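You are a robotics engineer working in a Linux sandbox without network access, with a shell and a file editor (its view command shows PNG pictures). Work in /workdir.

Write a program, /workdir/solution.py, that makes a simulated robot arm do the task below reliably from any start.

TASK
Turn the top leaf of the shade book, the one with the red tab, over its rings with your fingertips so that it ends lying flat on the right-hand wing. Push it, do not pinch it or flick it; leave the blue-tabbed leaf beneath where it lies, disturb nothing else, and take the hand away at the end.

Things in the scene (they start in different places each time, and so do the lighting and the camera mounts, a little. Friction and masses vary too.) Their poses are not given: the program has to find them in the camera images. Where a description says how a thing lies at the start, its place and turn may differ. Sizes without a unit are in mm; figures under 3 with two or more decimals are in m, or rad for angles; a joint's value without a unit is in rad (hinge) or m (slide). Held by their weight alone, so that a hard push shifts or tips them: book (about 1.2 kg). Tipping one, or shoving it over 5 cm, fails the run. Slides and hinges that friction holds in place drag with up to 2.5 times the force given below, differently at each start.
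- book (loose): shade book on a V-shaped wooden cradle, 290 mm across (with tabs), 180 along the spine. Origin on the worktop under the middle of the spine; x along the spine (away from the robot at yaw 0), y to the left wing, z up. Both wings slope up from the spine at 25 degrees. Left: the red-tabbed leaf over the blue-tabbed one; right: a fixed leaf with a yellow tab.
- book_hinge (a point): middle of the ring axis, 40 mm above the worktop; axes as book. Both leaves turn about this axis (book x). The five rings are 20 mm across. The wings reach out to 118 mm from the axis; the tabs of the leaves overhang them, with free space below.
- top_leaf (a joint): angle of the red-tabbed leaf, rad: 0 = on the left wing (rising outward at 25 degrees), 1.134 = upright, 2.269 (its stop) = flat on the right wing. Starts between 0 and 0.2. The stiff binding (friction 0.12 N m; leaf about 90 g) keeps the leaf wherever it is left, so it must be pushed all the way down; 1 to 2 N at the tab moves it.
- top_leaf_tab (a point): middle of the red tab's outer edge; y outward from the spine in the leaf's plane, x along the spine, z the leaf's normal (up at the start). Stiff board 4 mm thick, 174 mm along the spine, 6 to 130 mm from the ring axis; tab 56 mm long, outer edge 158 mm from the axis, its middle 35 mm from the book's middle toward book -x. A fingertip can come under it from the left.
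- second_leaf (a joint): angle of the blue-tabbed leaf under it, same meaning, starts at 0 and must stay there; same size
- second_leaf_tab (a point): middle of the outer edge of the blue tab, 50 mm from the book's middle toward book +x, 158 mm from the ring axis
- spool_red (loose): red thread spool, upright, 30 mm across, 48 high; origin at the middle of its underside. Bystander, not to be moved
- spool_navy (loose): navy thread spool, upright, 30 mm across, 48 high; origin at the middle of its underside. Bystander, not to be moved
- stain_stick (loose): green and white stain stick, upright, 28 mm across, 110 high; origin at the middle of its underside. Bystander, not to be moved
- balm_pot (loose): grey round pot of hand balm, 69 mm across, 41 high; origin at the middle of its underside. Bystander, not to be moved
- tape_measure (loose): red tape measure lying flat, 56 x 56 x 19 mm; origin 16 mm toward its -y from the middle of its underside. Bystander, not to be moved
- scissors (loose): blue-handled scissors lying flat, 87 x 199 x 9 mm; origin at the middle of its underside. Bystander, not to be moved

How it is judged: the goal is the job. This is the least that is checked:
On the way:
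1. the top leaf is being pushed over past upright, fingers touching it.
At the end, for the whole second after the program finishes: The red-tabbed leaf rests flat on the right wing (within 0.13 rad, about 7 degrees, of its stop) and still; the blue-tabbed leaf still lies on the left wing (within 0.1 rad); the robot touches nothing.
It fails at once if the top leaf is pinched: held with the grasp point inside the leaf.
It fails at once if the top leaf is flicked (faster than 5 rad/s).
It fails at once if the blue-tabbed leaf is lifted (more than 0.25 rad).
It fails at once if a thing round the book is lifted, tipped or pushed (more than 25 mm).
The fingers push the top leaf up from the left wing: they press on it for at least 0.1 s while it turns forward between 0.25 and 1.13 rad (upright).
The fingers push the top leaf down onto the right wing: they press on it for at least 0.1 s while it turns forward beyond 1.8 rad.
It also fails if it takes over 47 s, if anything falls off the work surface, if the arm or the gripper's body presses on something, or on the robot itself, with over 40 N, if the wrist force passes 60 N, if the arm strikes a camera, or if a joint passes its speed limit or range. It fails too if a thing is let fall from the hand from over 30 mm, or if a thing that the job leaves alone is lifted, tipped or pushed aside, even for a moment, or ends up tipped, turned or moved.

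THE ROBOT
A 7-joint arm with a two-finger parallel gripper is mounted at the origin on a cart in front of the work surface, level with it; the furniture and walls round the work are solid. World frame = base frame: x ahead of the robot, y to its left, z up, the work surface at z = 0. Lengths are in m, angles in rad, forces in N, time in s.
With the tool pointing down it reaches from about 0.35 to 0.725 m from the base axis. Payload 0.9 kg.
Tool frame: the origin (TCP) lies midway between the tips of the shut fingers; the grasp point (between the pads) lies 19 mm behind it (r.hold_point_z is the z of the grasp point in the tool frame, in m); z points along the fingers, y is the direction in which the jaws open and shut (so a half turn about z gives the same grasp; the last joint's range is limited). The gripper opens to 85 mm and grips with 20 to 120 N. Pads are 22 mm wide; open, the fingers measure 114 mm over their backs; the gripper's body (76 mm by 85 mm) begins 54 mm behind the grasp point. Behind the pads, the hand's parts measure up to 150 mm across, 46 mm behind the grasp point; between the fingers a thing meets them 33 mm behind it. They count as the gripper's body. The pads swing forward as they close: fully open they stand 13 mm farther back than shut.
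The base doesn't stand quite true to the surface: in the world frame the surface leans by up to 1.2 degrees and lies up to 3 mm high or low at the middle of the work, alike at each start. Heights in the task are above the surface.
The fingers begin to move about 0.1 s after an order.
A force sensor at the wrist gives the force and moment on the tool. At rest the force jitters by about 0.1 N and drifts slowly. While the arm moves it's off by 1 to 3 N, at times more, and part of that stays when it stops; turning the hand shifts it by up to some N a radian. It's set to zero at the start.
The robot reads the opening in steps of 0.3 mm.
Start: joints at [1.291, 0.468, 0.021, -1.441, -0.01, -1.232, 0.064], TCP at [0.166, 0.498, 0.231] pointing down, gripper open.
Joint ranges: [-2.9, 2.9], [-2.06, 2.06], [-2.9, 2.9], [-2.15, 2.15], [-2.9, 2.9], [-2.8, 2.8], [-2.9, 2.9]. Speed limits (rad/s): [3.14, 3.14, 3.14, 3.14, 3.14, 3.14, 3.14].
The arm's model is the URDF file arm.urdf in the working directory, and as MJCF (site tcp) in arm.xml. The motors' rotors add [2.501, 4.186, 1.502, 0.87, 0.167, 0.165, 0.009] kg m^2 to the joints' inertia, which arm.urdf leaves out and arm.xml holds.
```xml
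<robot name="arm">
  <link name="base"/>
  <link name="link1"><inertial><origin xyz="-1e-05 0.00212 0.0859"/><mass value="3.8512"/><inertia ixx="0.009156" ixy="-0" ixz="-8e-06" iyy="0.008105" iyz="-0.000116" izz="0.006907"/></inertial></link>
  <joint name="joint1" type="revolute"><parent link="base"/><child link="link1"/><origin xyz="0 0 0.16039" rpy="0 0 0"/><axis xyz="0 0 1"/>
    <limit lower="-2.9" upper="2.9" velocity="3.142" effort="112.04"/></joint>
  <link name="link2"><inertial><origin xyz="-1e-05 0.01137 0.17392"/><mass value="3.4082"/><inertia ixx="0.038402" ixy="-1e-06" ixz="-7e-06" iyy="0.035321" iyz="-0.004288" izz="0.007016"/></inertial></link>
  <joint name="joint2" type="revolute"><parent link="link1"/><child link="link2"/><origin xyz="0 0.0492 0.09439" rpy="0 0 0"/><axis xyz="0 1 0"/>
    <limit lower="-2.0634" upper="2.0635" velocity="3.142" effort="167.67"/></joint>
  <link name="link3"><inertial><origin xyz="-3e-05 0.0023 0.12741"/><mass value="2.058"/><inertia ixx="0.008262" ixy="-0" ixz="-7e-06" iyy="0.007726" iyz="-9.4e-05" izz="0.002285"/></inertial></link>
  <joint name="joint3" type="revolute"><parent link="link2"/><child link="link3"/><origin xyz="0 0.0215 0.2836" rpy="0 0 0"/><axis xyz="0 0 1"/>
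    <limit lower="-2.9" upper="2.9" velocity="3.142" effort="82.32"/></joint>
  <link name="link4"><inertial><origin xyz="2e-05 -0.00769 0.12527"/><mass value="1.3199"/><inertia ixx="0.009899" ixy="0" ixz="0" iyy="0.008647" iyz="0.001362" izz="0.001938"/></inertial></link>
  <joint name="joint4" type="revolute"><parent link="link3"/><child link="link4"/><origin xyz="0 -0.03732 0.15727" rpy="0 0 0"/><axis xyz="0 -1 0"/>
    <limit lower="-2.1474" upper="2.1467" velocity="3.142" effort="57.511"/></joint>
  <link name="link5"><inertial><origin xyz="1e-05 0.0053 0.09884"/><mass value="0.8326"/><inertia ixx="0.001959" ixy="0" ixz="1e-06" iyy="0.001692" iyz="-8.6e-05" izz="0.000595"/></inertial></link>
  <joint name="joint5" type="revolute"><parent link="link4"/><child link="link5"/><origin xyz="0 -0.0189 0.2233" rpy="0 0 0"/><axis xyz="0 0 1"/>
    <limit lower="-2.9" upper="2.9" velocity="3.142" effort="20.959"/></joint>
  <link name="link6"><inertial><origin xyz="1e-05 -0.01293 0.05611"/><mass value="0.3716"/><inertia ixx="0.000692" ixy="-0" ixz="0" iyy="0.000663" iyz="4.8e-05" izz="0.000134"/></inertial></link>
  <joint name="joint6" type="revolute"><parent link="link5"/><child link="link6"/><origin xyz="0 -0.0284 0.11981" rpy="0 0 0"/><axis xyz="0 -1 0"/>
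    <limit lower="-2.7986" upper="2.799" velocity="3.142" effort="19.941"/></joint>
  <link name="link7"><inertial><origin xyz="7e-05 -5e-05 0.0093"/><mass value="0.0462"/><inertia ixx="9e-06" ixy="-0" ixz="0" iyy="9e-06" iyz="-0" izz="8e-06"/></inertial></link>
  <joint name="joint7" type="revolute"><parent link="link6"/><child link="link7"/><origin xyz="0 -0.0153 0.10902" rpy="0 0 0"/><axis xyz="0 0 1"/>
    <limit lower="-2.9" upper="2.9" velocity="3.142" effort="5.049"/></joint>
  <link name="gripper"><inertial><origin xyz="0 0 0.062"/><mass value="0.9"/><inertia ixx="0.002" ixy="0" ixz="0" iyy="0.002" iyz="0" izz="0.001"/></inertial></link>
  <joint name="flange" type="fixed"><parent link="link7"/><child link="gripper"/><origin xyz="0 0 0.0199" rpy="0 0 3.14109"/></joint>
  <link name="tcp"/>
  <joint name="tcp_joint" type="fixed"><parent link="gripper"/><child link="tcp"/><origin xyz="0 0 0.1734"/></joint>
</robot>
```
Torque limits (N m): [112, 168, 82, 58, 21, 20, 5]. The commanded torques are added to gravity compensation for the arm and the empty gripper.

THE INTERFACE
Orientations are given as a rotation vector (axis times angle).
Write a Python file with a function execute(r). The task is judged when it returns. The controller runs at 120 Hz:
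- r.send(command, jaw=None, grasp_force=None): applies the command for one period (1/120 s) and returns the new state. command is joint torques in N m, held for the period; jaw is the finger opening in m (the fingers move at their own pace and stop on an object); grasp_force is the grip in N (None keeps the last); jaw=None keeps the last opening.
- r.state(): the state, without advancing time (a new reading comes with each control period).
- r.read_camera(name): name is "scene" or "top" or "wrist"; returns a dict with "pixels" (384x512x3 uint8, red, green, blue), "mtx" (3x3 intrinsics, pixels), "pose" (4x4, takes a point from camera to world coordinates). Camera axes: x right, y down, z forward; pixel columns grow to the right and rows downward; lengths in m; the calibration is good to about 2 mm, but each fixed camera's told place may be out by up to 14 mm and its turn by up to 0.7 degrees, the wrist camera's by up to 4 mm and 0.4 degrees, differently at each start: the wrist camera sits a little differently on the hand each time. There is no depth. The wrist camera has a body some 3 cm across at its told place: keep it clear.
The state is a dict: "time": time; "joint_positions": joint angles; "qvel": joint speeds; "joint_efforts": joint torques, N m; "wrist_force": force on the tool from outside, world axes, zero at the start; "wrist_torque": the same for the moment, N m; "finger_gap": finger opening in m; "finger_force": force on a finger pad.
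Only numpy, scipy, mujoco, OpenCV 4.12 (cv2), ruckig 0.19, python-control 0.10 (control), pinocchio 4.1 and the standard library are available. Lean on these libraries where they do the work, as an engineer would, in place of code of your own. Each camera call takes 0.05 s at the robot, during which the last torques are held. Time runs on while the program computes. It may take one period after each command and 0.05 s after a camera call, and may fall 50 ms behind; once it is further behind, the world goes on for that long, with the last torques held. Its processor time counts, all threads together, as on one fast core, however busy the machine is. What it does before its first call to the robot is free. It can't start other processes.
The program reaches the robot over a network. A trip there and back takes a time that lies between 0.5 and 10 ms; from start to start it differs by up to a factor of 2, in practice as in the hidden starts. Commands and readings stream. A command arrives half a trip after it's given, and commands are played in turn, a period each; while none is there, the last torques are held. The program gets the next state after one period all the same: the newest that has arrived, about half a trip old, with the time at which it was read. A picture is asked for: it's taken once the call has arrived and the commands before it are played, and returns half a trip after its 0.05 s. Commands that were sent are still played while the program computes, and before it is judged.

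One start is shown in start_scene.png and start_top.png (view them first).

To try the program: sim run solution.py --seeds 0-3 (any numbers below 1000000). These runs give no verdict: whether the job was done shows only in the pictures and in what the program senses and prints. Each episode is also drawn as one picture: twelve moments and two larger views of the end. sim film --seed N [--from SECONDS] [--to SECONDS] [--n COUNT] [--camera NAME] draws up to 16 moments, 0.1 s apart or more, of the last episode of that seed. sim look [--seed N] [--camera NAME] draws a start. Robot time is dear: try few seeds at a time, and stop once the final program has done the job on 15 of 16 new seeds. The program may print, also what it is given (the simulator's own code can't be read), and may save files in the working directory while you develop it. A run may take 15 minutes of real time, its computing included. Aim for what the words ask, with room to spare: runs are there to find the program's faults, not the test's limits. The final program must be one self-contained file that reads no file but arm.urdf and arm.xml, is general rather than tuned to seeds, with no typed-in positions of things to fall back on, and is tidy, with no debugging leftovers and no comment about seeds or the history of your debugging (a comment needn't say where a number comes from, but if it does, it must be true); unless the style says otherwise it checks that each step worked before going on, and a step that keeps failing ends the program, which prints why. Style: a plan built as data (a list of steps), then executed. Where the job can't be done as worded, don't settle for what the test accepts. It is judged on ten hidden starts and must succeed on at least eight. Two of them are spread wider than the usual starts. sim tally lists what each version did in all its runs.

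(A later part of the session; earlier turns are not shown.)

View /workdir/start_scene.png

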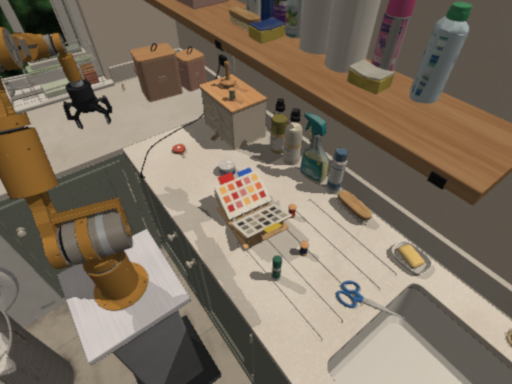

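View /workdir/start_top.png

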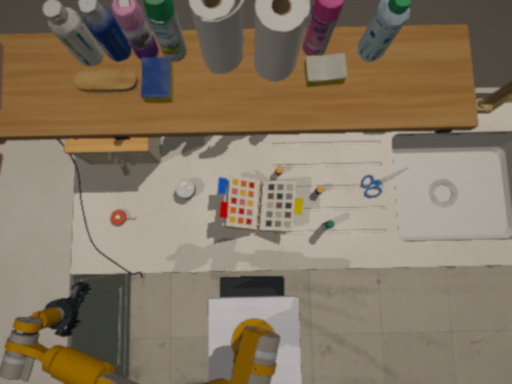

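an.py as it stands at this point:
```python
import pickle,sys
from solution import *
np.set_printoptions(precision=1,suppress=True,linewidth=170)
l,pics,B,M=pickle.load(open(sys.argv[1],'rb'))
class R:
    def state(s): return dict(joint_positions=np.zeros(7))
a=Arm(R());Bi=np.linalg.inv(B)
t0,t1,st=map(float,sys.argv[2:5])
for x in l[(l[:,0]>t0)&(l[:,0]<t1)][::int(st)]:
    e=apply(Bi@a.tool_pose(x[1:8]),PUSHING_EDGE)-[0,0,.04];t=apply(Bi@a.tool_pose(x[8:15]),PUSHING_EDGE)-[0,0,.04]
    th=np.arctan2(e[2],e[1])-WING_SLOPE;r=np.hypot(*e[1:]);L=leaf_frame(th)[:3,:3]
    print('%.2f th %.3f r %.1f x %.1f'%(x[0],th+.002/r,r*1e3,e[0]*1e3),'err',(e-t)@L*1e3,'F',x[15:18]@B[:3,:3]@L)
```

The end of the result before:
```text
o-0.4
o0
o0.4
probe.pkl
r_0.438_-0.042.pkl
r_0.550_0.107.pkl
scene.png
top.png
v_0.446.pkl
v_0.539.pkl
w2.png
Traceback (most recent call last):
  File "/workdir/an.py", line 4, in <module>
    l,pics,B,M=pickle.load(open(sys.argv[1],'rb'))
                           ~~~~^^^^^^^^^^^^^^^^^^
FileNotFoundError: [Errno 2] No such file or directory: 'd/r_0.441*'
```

```bash
cd /workdir; python an.py d/r_0.550* 7 16 20; python an.py d/r_0.550* 15.5 18 5; echo; python an.py d/r_0.438* 15.5 19 6;echo; python an.py d/r_0.438* 24 29 12
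```

```text
7.01 th -0.032 r 207.5 x -35.4 err [-0.4 -0.2 -0.7] F [-2.6  2.1 -2.6]
7.17 th -0.032 r 198.6 x -35.0 err [-0.  -0.6 -0.2] F [-2.6  2.4 -2.7]
7.34 th -0.035 r 188.8 x -35.0 err [-0.  -0.5 -0.2] F [-2.9  2.2 -2.4]
7.51 th -0.038 r 178.7 x -35.0 err [-0.  -0.5 -0.2] F [-2.6  1.8 -1.8]
7.67 th -0.043 r 168.8 x -35.0 err [-0.  -0.5 -0.2] F [-2.2  1.3 -2. ]
7.84 th -0.047 r 158.8 x -35.0 err [-0.  -0.5 -0.2] F [-2.7  3.1 -2.2]
8.01 th -0.053 r 149.1 x -35.0 err [-0.  -0.5 -0.3] F [-2.6  2.6 -2. ]
8.18 th -0.057 r 144.0 x -35.1 err [-0.1 -0.2 -0.5] F [-2.2  2.2 -2.2]
8.34 th -0.058 r 143.8 x -35.2 err [-0.2  0.1 -0.5] F [-2.   2.1 -2.2]
8.51 th -0.058 r 143.8 x -35.2 err [-0.2  0.1 -0.5] F [-2.3  2.2 -2.1]
8.68 th -0.052 r 144.1 x -35.2 err [-0.2  0.6 -0.6] F [-2.5  2.3 -2.9]
8.84 th -0.008 r 143.1 x -34.8 err [0.2 0.1 0.2] F [-2.2  1.5 -2. ]
9.01 th 0.033 r 142.9 x -34.9 err [ 0.1 -0.1 -0.6] F [-1.8  0.7 -5.3]
9.18 th 0.081 r 142.9 x -34.9 err [ 0.1 -0.2 -0.4] F [-1.1  0.4 -4.7]
9.34 th 0.131 r 142.9 x -35.1 err [-0.1 -0.1  0. ] F [-1.6 -0.  -4.8]
9.51 th 0.179 r 142.9 x -35.3 err [-0.3 -0.1  0.3] F [-1.5 -0.4 -5.1]
9.68 th 0.225 r 142.9 x -35.2 err [-0.2 -0.1  0.1] F [-1.1 -0.7 -5.1]
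9.84 th 0.270 r 142.9 x -35.2 err [-0.2 -0.1 -0. ] F [-1.7 -0.5 -4.5]
10.01 th 0.317 r 143.0 x -35.2 err [-0.2 -0.   0.1] F [-1.8 -0.7 -5.3]
10.18 th 0.364 r 143.0 x -35.2 err [-0.2  0.   0.1] F [-2.1 -0.  -5.1]
10.34 th 0.411 r 143.0 x -35.2 err [-0.2  0.   0.1] F [-2.  -0.8 -4.8]
10.51 th 0.445 r 143.1 x -35.2 err [-0.2  0.  -0.1] F [-1.9 -0.5 -4.8]
10.68 th 0.447 r 143.1 x -35.2 err [-0.2  0.1 -0.5] F [-2.  -1.  -5.2]
10.84 th 0.447 r 143.1 x -35.3 err [-0.3  0.1 -0.4] F [-1.9 -1.1 -5.2]
11.07 th 0.449 r 143.0 x -35.2 err [-0.2  0.  -1. ] F [-3.2  0.9 -5.6]
11.23 th 0.497 r 142.9 x -35.1 err [-0.1 -0.1 -0.5] F [-3.1  2.  -5.7]
11.40 th 0.587 r 143.0 x -35.1 err [-0.1 -0.   0.3] F [-2.7  0.5 -5.6]
11.57 th 0.682 r 143.0 x -35.1 err [-0.1  0.   0.6] F [-3.8  0.8 -5.2]
11.73 th 0.777 r 143.1 x -35.1 err [-0.1  0.1  0.7] F [-3.4  0.9 -4.7]
11.90 th 0.871 r 143.1 x -35.1 err [-0.1  0.1  0.7] F [-3.4  2.3 -5.3]
12.07 th 0.965 r 143.1 x -35.1 err [-0.1  0.1  0.7] F [-3.   0.5 -5.4]
12.23 th 1.062 r 143.3 x -35.0 err [-0.   0.2  1.1] F [-3.9  0.3 -5.6]
12.40 th 1.156 r 143.3 x -35.0 err [-0.   0.3  0.9] F [-3.6  0.9 -4.2]
12.57 th 1.250 r 143.2 x -34.9 err [0.1 0.2 0.8] F [-3.3  0.6 -4.5]
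12.73 th 1.344 r 143.2 x -34.9 err [0.1 0.2 0.7] F [-3.8  0.8 -3.9]
12.90 th 1.439 r 143.2 x -34.8 err [0.2 0.1 0.7] F [-1.8  0.  -4.4]
13.07 th 1.535 r 143.1 x -34.8 err [0.2 0.1 0.7] F [-3.  -0.2 -4.1]
13.23 th 1.631 r 143.1 x -34.8 err [0.2 0.1 0.7] F [-1.7 -0.2 -3.8]
13.40 th 1.727 r 143.1 x -34.9 err [0.1 0.1 0.7] F [-2.9 -0.6 -3.3]
13.57 th 1.823 r 143.0 x -34.8 err [ 0.2 -0.   0.7] F [-2.9 -0.2 -3.3]
13.73 th 1.920 r 143.0 x -34.9 err [ 0.1 -0.   0.8] F [-2.3 -1.  -3.1]
13.90 th 2.017 r 143.0 x -34.9 err [ 0.1 -0.   0.8] F [-1.9 -0.8 -2.6]
14.07 th 2.091 r 143.0 x -34.9 err [ 0.1 -0.   0.5] F [-2.5 -0.5 -2.3]
14.23 th 2.117 r 143.0 x -35.0 err [-0. -0. -0.] F [-1.6 -1.1 -2.6]
14.40 th 2.118 r 142.9 x -35.2 err [-0.2 -0.1 -0.2] F [-1.6 -1.5 -2.6]
14.63 th 2.118 r 142.9 x -35.2 err [-0.2 -0.1 -0.1] F [-1.6 -1.1 -2.1]
14.80 th 2.128 r 143.0 x -35.0 err [-0.   0.  -0.1] F [-2.  -2.2 -2.4]
14.97 th 2.148 r 143.0 x -35.1 err [-0.1 -0.   0.1] F [-2.1 -1.8 -2.5]
15.13 th 2.166 r 143.0 x -35.1 err [-0.1 -0.   0.1] F [-1.9 -1.6 -2.4]
15.30 th 2.185 r 143.0 x -35.1 err [-0.1 -0.1  0.1] F [-2.2 -2.3 -2.2]
15.47 th 2.203 r 142.9 x -35.0 err [-0.  -0.1  0.2] F [-2.3 -1.5 -2.2]
15.63 th 2.222 r 143.0 x -34.9 err [0.1 0.  0.3] F [-3.1 -2.  -1.9]
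15.80 th 2.241 r 143.0 x -34.8 err [ 0.2 -0.   0.3] F [-2.9 -2.3 -1.7]
15.97 th 2.258 r 143.0 x -34.9 err [ 0.1 -0.   0.2] F [-3.1 -1.8 -2.4]
15.51 th 2.208 r 143.0 x -35.0 err [ 0.  -0.   0.2] F [-2.2 -2.  -2.6]
15.55 th 2.213 r 143.0 x -35.0 err [ 0.  -0.   0.2] F [-2.6 -1.9 -2.2]
15.59 th 2.217 r 143.0 x -34.9 err [ 0.1 -0.   0.2] F [-2.9 -2.  -2.1]
15.63 th 2.222 r 143.0 x -34.9 err [0.1 0.  0.3] F [-3.1 -2.  -1.9]
15.68 th 2.227 r 143.0 x -34.8 err [ 0.2 -0.   0.3] F [-3.3 -2.2 -2.2]
15.72 th 2.231 r 143.0 x -34.8 err [0.2 0.  0.3] F [-3.1 -2.4 -2. ]
15.76 th 2.236 r 143.0 x -34.8 err [ 0.2 -0.   0.3] F [-3.2 -2.6 -1.9]
15.80 th 2.241 r 143.0 x -34.8 err [ 0.2 -0.   0.3] F [-2.9 -2.3 -1.7]
15.84 th 2.245 r 143.0 x -34.8 err [0.2 0.  0.2] F [-3.1 -1.9 -2. ]
15.88 th 2.249 r 143.0 x -34.9 err [ 0.1 -0.   0.2] F [-3.2 -2.  -2.2]
15.93 th 2.253 r 143.0 x -34.8 err [ 0.2 -0.   0.2] F [-2.9 -2.2 -2.1]
15.97 th 2.258 r 143.0 x -34.9 err [ 0.1 -0.   0.2] F [-3.1 -1.8 -2.4]
16.01 th 2.262 r 143.0 x -34.9 err [0.1 0.  0.1] F [-2.9 -1.6 -2. ]
16.05 th 2.266 r 143.0 x -34.8 err [0.2 0.  0. ] F [-4.4 -1.3 -6.4]
16.09 th 2.268 r 143.0 x -34.8 err [-0.   0.   0.1] F [-5.6 -1.2 -9.7]
16.13 th 2.268 r 143.0 x -34.7 err [ 0.  -0.   0.1] F [-4.7 -0.7 -9.1]
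16.18 th 2.268 r 143.1 x -34.8 err [0.  0.  0.1] F [-4.6 -0.3 -9. ]
16.22 th 2.268 r 143.0 x -34.7 err [0.1 0.  0.1] F [-4.5 -0.1 -9. ]
16.26 th 2.268 r 143.0 x -34.7 err [0.1 0.  0.1] F [-4.5 -0.2 -9.1]
16.30 th 2.268 r 143.1 x -34.8 err [0.  0.  0.1] F [-4.5 -0.5 -9. ]
16.34 th 2.268 r 143.0 x -34.8 err [0.  0.  0.1] F [-4.4 -0.3 -8.9]
16.38 th 2.267 r 143.2 x -34.8 err [0.  0.1 0.2] F [-3.8 -1.6 -6. ]
16.43 th 2.262 r 143.1 x -34.8 err [-0.   0.1 -0. ] F [-2.5 -2.1 -0.9]
16.47 th 2.255 r 143.0 x -34.8 err [ 0.   0.  -0.2] F [-2.3 -2.8 -0.2]
16.51 th 2.247 r 142.9 x -34.9 err [-0.1 -0.1 -0.2] F [-2.7 -2.5 -0.2]
16.55 th 2.237 r 142.9 x -35.0 err [-0.2 -0.2 -0.3] F [-2.6 -2.9 -0.5]
16.59 th 2.226 r 142.9 x -35.0 err [-0.1 -0.3 -0.3] F [-2.5 -2.7 -0.8]
16.63 th 2.215 r 143.1 x -34.9 err [-0.1 -0.2 -0.3] F [-2.1 -2.6 -0.7]
16.68 th 2.205 r 143.2 x -35.0 err [-0.  -0.2 -0.3] F [-2.3 -2.4 -0.9]
16.72 th 2.196 r 143.4 x -35.0 err [-0.  -0.2 -0.3] F [-2.3 -2.7 -1.2]
16.76 th 2.191 r 143.5 x -35.1 err [-0.1 -0.2 -0.1] F [-2.3 -2.4 -1.2]
16.80 th 2.188 r 143.6 x -35.2 err [-0.2 -0.1  0.1] F [-2.3 -2.5 -0.9]
16.84 th 2.187 r 143.6 x -35.2 err [-0.2 -0.1  0.2] F [-2.3 -2.2 -0.7]
16.88 th 2.187 r 143.6 x -35.3 err [-0.3 -0.1  0.3] F [-2.2 -2.2 -0.7]
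16.93 th 2.187 r 143.6 x -35.2 err [-0.2 -0.1  0.4] F [-2.3 -2.5 -0.7]
16.97 th 2.187 r 143.6 x -35.2 err [-0.2 -0.2  0.4] F [-2.2 -2.4 -0.8]
17.01 th 2.187 r 143.6 x -35.2 err [-0.2 -0.1  0.4] F [-2.4 -2.5 -0.8]
17.05 th 2.187 r 143.6 x -35.3 err [-0.3 -0.1  0.4] F [-2.3 -2.4 -0.9]
17.09 th 2.187 r 143.6 x -35.3 err [-0.3 -0.1  0.4] F [-2.4 -2.4 -0.7]
17.13 th 2.187 r 143.6 x -35.2 err [-0.2 -0.1  0.4] F [-2.5 -2.3 -0.9]
17.18 th 2.187 r 143.6 x -35.2 err [-0.2 -0.1  0.4] F [-2.3 -2.6 -0.6]
17.22 th 2.187 r 143.6 x -35.3 err [-0.2 -0.2  0.5] F [-2.3 -2.6 -0.5]
17.26 th 2.184 r 143.8 x -35.3 err [-0.1 -0.1  0.5] F [-2.4 -2.5 -0.2]
17.30 th 2.178 r 144.3 x -35.6 err [-0.3  0.1  0.3] F [-2.3 -2.5 -0.4]
17.34 th 2.168 r 144.8 x -35.9 err [-0.4  0.1  0. ] F [-2.5 -2.7  0.4]
17.38 th 2.157 r 145.3 x -36.3 err [-0.4  0.1 -0.2] F [-2.3 -3.  -0. ]
17.43 th 2.143 r 145.9 x -36.8 err [-0.5 -0.1 -0.4] F [-2.5 -2.7 -0.1]
17.47 th 2.127 r 146.8 x -37.4 err [-0.6 -0.1 -0.4] F [-1.9 -2.6 -0.6]
17.51 th 2.109 r 148.0 x -37.9 err [-0.5 -0.1 -0.5] F [-2.1 -2.8 -0.2]
17.55 th 2.089 r 149.5 x -38.4 err [-0.3  0.  -0.7] F [-1.8 -3.2 -0.5]
17.59 th 2.067 r 151.1 x -38.8 err [-0.   0.2 -0.9] F [-2.2 -3.  -1.2]
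17.63 th 2.046 r 152.9 x -39.4 err [ 0.2  0.3 -0.9] F [-2.6 -2.3 -1. ]
17.68 th 2.026 r 154.6 x -40.1 err [ 0.2  0.4 -0.9] F [-2.6 -2.2 -1.2]
17.72 th 2.006 r 156.4 x -40.8 err [ 0.3  0.4 -0.9] F [-1.5 -2.9 -1.6]
17.76 th 1.989 r 158.1 x -41.5 err [ 0.2  0.4 -0.8] F [-2.2 -2.2 -1.7]
17.80 th 1.974 r 159.6 x -42.2 err [ 0.2  0.3 -0.6] F [-2.4 -2.3 -1.4]
17.84 th 1.961 r 160.9 x -42.7 err [ 0.2  0.3 -0.6] F [-2.1 -2.4 -2. ]
17.88 th 1.951 r 162.0 x -43.2 err [ 0.1  0.2 -0.5] F [-1.6 -1.7 -2.1]
17.93 th 1.942 r 162.9 x -43.7 err [ 0.1  0.2 -0.3] F [-2.1 -2.2 -1.7]
17.97 th 1.936 r 163.6 x -44.0 err [ 0.   0.1 -0.2] F [-1.9 -2.2 -1.8]

15.51 th 2.236 r 142.9 x -32.9 err [-0.1 -0.1  0.1] F [-0.1  4.8  0.6]
15.56 th 2.241 r 142.9 x -32.9 err [-0.1 -0.   0.1] F [-0.   5.2  0.6]
15.61 th 2.247 r 142.9 x -33.0 err [-0.1 -0.   0.1] F [0.2 4.8 0.6]
15.66 th 2.252 r 142.9 x -33.0 err [-0.1 -0.   0.1] F [0.7 4.7 0.9]
15.71 th 2.258 r 142.9 x -33.0 err [-0.1 -0.   0.1] F [ 0.5  4.7 -0.1]
15.76 th 2.263 r 142.9 x -33.0 err [-0.1 -0.   0.1] F [ 0.5  4.8 -1.3]
15.81 th 2.267 r 142.9 x -32.8 err [0.1 0.  0.1] F [ -2.9   5.6 -10.6]
15.86 th 2.267 r 142.9 x -32.8 err [0.1 0.  0.1] F [-2.   6.8 -8.9]
15.91 th 2.267 r 142.9 x -32.8 err [0.1 0.  0.1] F [-2.1  6.5 -9.1]
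15.96 th 2.267 r 143.0 x -32.8 err [0.1 0.  0.1] F [-2.   6.8 -9. ]
16.01 th 2.267 r 142.9 x -32.8 err [0.  0.  0.1] F [-1.9  6.7 -9.1]
16.06 th 2.266 r 143.0 x -32.8 err [0.1 0.  0.1] F [-1.2  6.8 -8.7]
16.11 th 2.265 r 143.0 x -32.9 err [-0.   0.1  0.1] F [ 0.1  5.6 -2.1]
16.16 th 2.259 r 142.9 x -32.9 err [-0.1  0.  -0.1] F [0.4 4.4 1.9]
16.21 th 2.255 r 142.9 x -32.9 err [ 0.  -0.1 -0.4] F [1.4 4.9 2.8]
16.26 th 2.255 r 142.8 x -33.0 err [-0.1 -0.1 -0.4] F [-0.6  4.2  2.3]
16.31 th 2.255 r 142.8 x -33.0 err [-0.  -0.1 -0.4] F [-0.4  4.8  2.2]
16.36 th 2.254 r 142.8 x -32.9 err [ 0.  -0.1 -0.4] F [0.1 4.5 1.9]
16.41 th 2.254 r 142.8 x -33.0 err [-0.  -0.1 -0.4] F [-0.1  4.7  1.7]
16.46 th 2.254 r 142.8 x -32.9 err [ 0.  -0.1 -0.3] F [0.2 4.7 1.7]
16.51 th 2.254 r 142.8 x -32.9 err [-0.  -0.1  0.1] F [0.2 4.4 1.9]
16.56 th 2.247 r 142.8 x -33.1 err [-0.2 -0.2  0.1] F [-0.1  4.7  2.3]
16.61 th 2.236 r 142.8 x -33.2 err [-0.3 -0.1 -0. ] F [0.2 4.4 2.3]
16.66 th 2.223 r 142.8 x -33.0 err [-0.1 -0.2 -0.2] F [0.  4.5 1.7]
16.71 th 2.208 r 143.0 x -32.8 err [ 0.  -0.1 -0.3] F [0.  4.  1.7]
16.76 th 2.195 r 143.1 x -32.8 err [ 0.  -0.1 -0.3] F [-0.1  4.1  1.7]
16.81 th 2.184 r 143.3 x -32.8 err [ 0.  -0.1 -0.3] F [0.1 4.2 1.7]
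16.86 th 2.177 r 143.4 x -32.9 err [-0.1 -0.1 -0.1] F [0.5 4.6 1.8]
16.91 th 2.173 r 143.4 x -33.0 err [-0.2 -0.1  0. ] F [0.5 4.4 2. ]
16.96 th 2.173 r 143.4 x -33.0 err [-0.2 -0.1  0.3] F [0.3 4.4 2.4]
17.01 th 2.173 r 143.4 x -33.0 err [-0.2 -0.1  0.3] F [0.3 4.4 2.3]
17.06 th 2.173 r 143.4 x -33.0 err [-0.2 -0.1  0.3] F [0.3 4.3 2. ]
17.11 th 2.173 r 143.4 x -33.0 err [-0.2 -0.1  0.3] F [0.2 4.4 2. ]
17.16 th 2.173 r 143.4 x -33.0 err [-0.2 -0.1  0.3] F [0.2 4.5 2.1]
17.21 th 2.173 r 143.4 x -33.0 err [-0.2 -0.1  0.3] F [0.5 4.3 2.3]
17.26 th 2.173 r 143.4 x -33.0 err [-0.2 -0.1  0.3] F [0.3 4.4 2. ]
17.31 th 2.173 r 143.4 x -33.0 err [-0.2 -0.2  0.4] F [0.1 4.4 2.4]
17.36 th 2.170 r 143.6 x -33.2 err [-0.4 -0.2  0.5] F [-0.1  4.3  2.9]
17.41 th 2.161 r 144.1 x -33.1 err [-0.3  0.   0.1] F [0.2 4.  2.9]
17.46 th 2.148 r 144.8 x -32.8 err [-0.   0.1 -0.4] F [0.2 3.9 2.8]
17.51 th 2.132 r 145.7 x -32.6 err [ 0.2  0.2 -0.6] F [0.3 3.7 3. ]
17.56 th 2.114 r 146.8 x -32.6 err [ 0.2  0.1 -0.7] F [-0.2  3.1  3.2]
17.61 th 2.092 r 148.2 x -32.7 err [ 0.1  0.2 -0.8] F [0.2 3.1 2.5]
17.66 th 2.068 r 150.0 x -32.7 err [ 0.1  0.2 -0.8] F [-0.4  3.4  2.1]
17.71 th 2.043 r 152.0 x -32.7 err [ 0.1  0.3 -0.8] F [-0.9  4.1  3. ]
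17.76 th 2.018 r 154.0 x -32.7 err [ 0.1  0.3 -0.8] F [-0.3  3.7  3.2]
17.81 th 1.995 r 156.2 x -32.7 err [ 0.1  0.3 -0.7] F [0.2 4.2 2.9]
17.86 th 1.973 r 158.3 x -32.7 err [ 0.   0.3 -0.6] F [0.5 3.2 2.6]
17.91 th 1.954 r 160.2 x -32.7 err [ 0.   0.3 -0.5] F [0.2 3.2 2.6]
17.96 th 1.939 r 161.8 x -32.7 err [ 0.   0.2 -0.4] F [-0.3  3.7  2.1]
18.01 th 1.928 r 163.1 x -32.7 err [ 0.   0.1 -0.3] F [-0.2  3.6  2.9]
18.06 th 1.919 r 164.0 x -32.7 err [ 0.   0.1 -0.2] F [0.2 3.7 3.1]
18.11 th 1.915 r 164.6 x -32.7 err [-0.   0.1 -0.1] F [0.2 3.6 2.9]
18.16 th 1.913 r 164.9 x -32.8 err [-0.1 -0.   0. ] F [0.3 3.8 3.1]
18.21 th 1.912 r 164.9 x -32.8 err [-0.1 -0.1  0.2] F [0.  3.4 3.2]
18.26 th 1.912 r 164.9 x -32.9 err [-0.1 -0.1  0.2] F [0.3 3.7 3.1]
18.31 th 1.912 r 164.9 x -32.8 err [-0.1 -0.1  0.2] F [0.2 3.9 3.1]
18.36 th 1.912 r 164.9 x -32.8 err [-0.1 -0.1  0.2] F [0.2 3.6 3. ]
18.41 th 1.912 r 164.9 x -32.8 err [-0.1 -0.1  0.2] F [0.3 3.6 3.2]
18.46 th 1.912 r 164.9 x -32.8 err [-0.1 -0.1  0.2] F [0.2 3.5 3.2]
18.51 th 1.913 r 164.9 x -32.9 err [-0.1 -0.1  0.2] F [0.1 3.6 3. ]
18.56 th 1.912 r 164.9 x -32.8 err [-0.2 -0.2  0.4] F [-0.   3.7  3.2]
18.61 th 1.909 r 165.0 x -32.7 err [-0.2 -0.1  0.5] F [-0.2  3.2  3.4]
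18.66 th 1.900 r 165.3 x -32.1 err [-0.   0.2  0.1] F [0.5 3.1 3.8]
18.71 th 1.886 r 165.4 x -31.3 err [ 0.1  0.2 -0.4] F [0.6 3.4 2.8]
18.76 th 1.870 r 165.4 x -30.4 err [ 0.2  0.2 -0.6] F [0.3 4.  3.1]
18.81 th 1.849 r 165.6 x -29.3 err [ 0.3  0.1 -0.8] F [0.8 2.6 2. ]
18.86 th 1.825 r 165.9 x -28.1 err [ 0.3  0.1 -0.9] F [0.4 2.  2.8]
18.91 th 1.797 r 166.4 x -26.7 err [ 0.3  0.1 -1. ] F [1.2 3.  3.8]
18.96 th 1.764 r 167.2 x -25.1 err [ 0.3  0.2 -1. ] F [0.8 2.4 3.2]

24.01 th 2.034 r 144.0 x -34.8 err [ 0.2  0.4 -0.1] F [-0.1  4.4  2.5]
24.11 th 2.034 r 144.1 x -34.8 err [ 0.2  0.4 -0.1] F [0.3 4.1 2.3]
24.21 th 2.035 r 144.0 x -34.8 err [ 0.2  0.4 -0.1] F [0.2 4.  2.6]
24.31 th 2.035 r 144.0 x -34.8 err [ 0.2  0.3 -0.3] F [0.3 4.5 2.4]
24.41 th 2.048 r 143.2 x -35.0 err [ 0.  -0.3  0.1] F [0.  4.1 2.1]
24.51 th 2.072 r 142.7 x -35.0 err [-0.  -0.5  0.3] F [-0.1  4.1  2.2]
24.61 th 2.101 r 143.1 x -35.0 err [-0.   0.1  0.4] F [0.9 4.3 1.5]
24.71 th 2.131 r 143.0 x -35.5 err [-0.4  0.   0.6] F [-0.5  4.5  2.3]
24.81 th 2.160 r 143.0 x -35.2 err [-0.2  0.   0.5] F [-0.7  4.2  1.9]
24.91 th 2.188 r 143.0 x -35.0 err [-0.  -0.   0.4] F [-0.3  4.   1.8]
25.01 th 2.218 r 143.0 x -35.1 err [-0.1 -0.1  0.4] F [-0.2  5.1  2.1]
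25.11 th 2.246 r 143.0 x -35.1 err [-0.  -0.   0.3] F [0.1 4.2 2.4]
25.21 th 2.265 r 142.9 x -35.1 err [-0.  -0.1  0.1] F [-0.4  5.4 -5.2]
25.31 th 2.267 r 143.0 x -34.9 err [-0. -0. -0.] F [ -2.3   6.5 -10. ]
25.41 th 2.267 r 142.9 x -34.8 err [ 0. -0.  0.] F [-2.4  6.  -9.9]
25.51 th 2.267 r 142.9 x -34.9 err [-0. -0.  0.] F [-2.3  6.3 -9.9]
25.61 th 2.264 r 142.9 x -35.0 err [-0.1 -0.   0. ] F [ 0.4  5.6 -1.2]
25.71 th 2.257 r 142.9 x -35.1 err [-0.1 -0.1 -0.3] F [-1.8  4.2  2. ]
25.81 th 2.257 r 142.9 x -35.0 err [-0.  -0.  -0.3] F [0.5 4.6 1.4]
25.91 th 2.257 r 142.9 x -35.0 err [ 0.  -0.  -0.3] F [0.2 4.5 1.5]
26.01 th 2.255 r 142.8 x -35.1 err [-0.1 -0.1  0.1] F [0.1 4.8 2. ]
26.11 th 2.234 r 142.8 x -35.2 err [-0.2 -0.2 -0.1] F [0.7 5.  1.7]
26.21 th 2.206 r 143.0 x -34.9 err [ 0.1 -0.1 -0.4] F [0.2 4.5 2.4]
26.31 th 2.184 r 143.3 x -35.0 err [ 0.  -0.1 -0.2] F [0.3 4.2 2.3]
26.41 th 2.175 r 143.5 x -35.2 err [-0.2 -0.1  0.1] F [0.2 4.3 2.2]
26.51 th 2.175 r 143.5 x -35.2 err [-0.2 -0.1  0.3] F [0.3 4.3 2.2]
26.61 th 2.175 r 143.5 x -35.2 err [-0.2 -0.1  0.3] F [0.4 4.5 2.2]
26.71 th 2.175 r 143.5 x -35.2 err [-0.2 -0.1  0.3] F [0.3 4.3 2.5]
26.81 th 2.175 r 143.5 x -35.2 err [-0.2 -0.2  0.4] F [0.1 4.3 2.7]
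26.91 th 2.160 r 144.4 x -35.2 err [-0.2  0.1 -0.1] F [-0.1  3.7  2.5]
27.01 th 2.129 r 146.0 x -34.8 err [ 0.2  0.1 -0.7] F [0.  4.8 2.6]
27.11 th 2.087 r 148.8 x -34.9 err [ 0.1  0.2 -0.8] F [1.1 3.3 2.6]
27.21 th 2.038 r 152.7 x -34.9 err [ 0.1  0.3 -0.8] F [-0.4  4.3  2.9]
27.31 th 1.990 r 157.0 x -35.0 err [ 0.   0.3 -0.7] F [0.7 3.1 3.4]
27.41 th 1.952 r 160.8 x -35.0 err [ 0.   0.2 -0.5] F [0.1 4.2 3. ]
27.51 th 1.928 r 163.5 x -35.0 err [ 0.   0.1 -0.3] F [0.8 3.8 2. ]
27.61 th 1.917 r 164.8 x -35.0 err [-0.   0.  -0.1] F [0.1 3.8 2.8]
27.71 th 1.915 r 164.9 x -35.1 err [-0.1 -0.1  0.2] F [-0.1  3.8  2.9]
27.81 th 1.915 r 164.9 x -35.1 err [-0.1 -0.1  0.2] F [0.3 3.6 3. ]
27.91 th 1.915 r 164.9 x -35.1 err [-0.1 -0.1  0.2] F [0.2 3.7 3.3]
```

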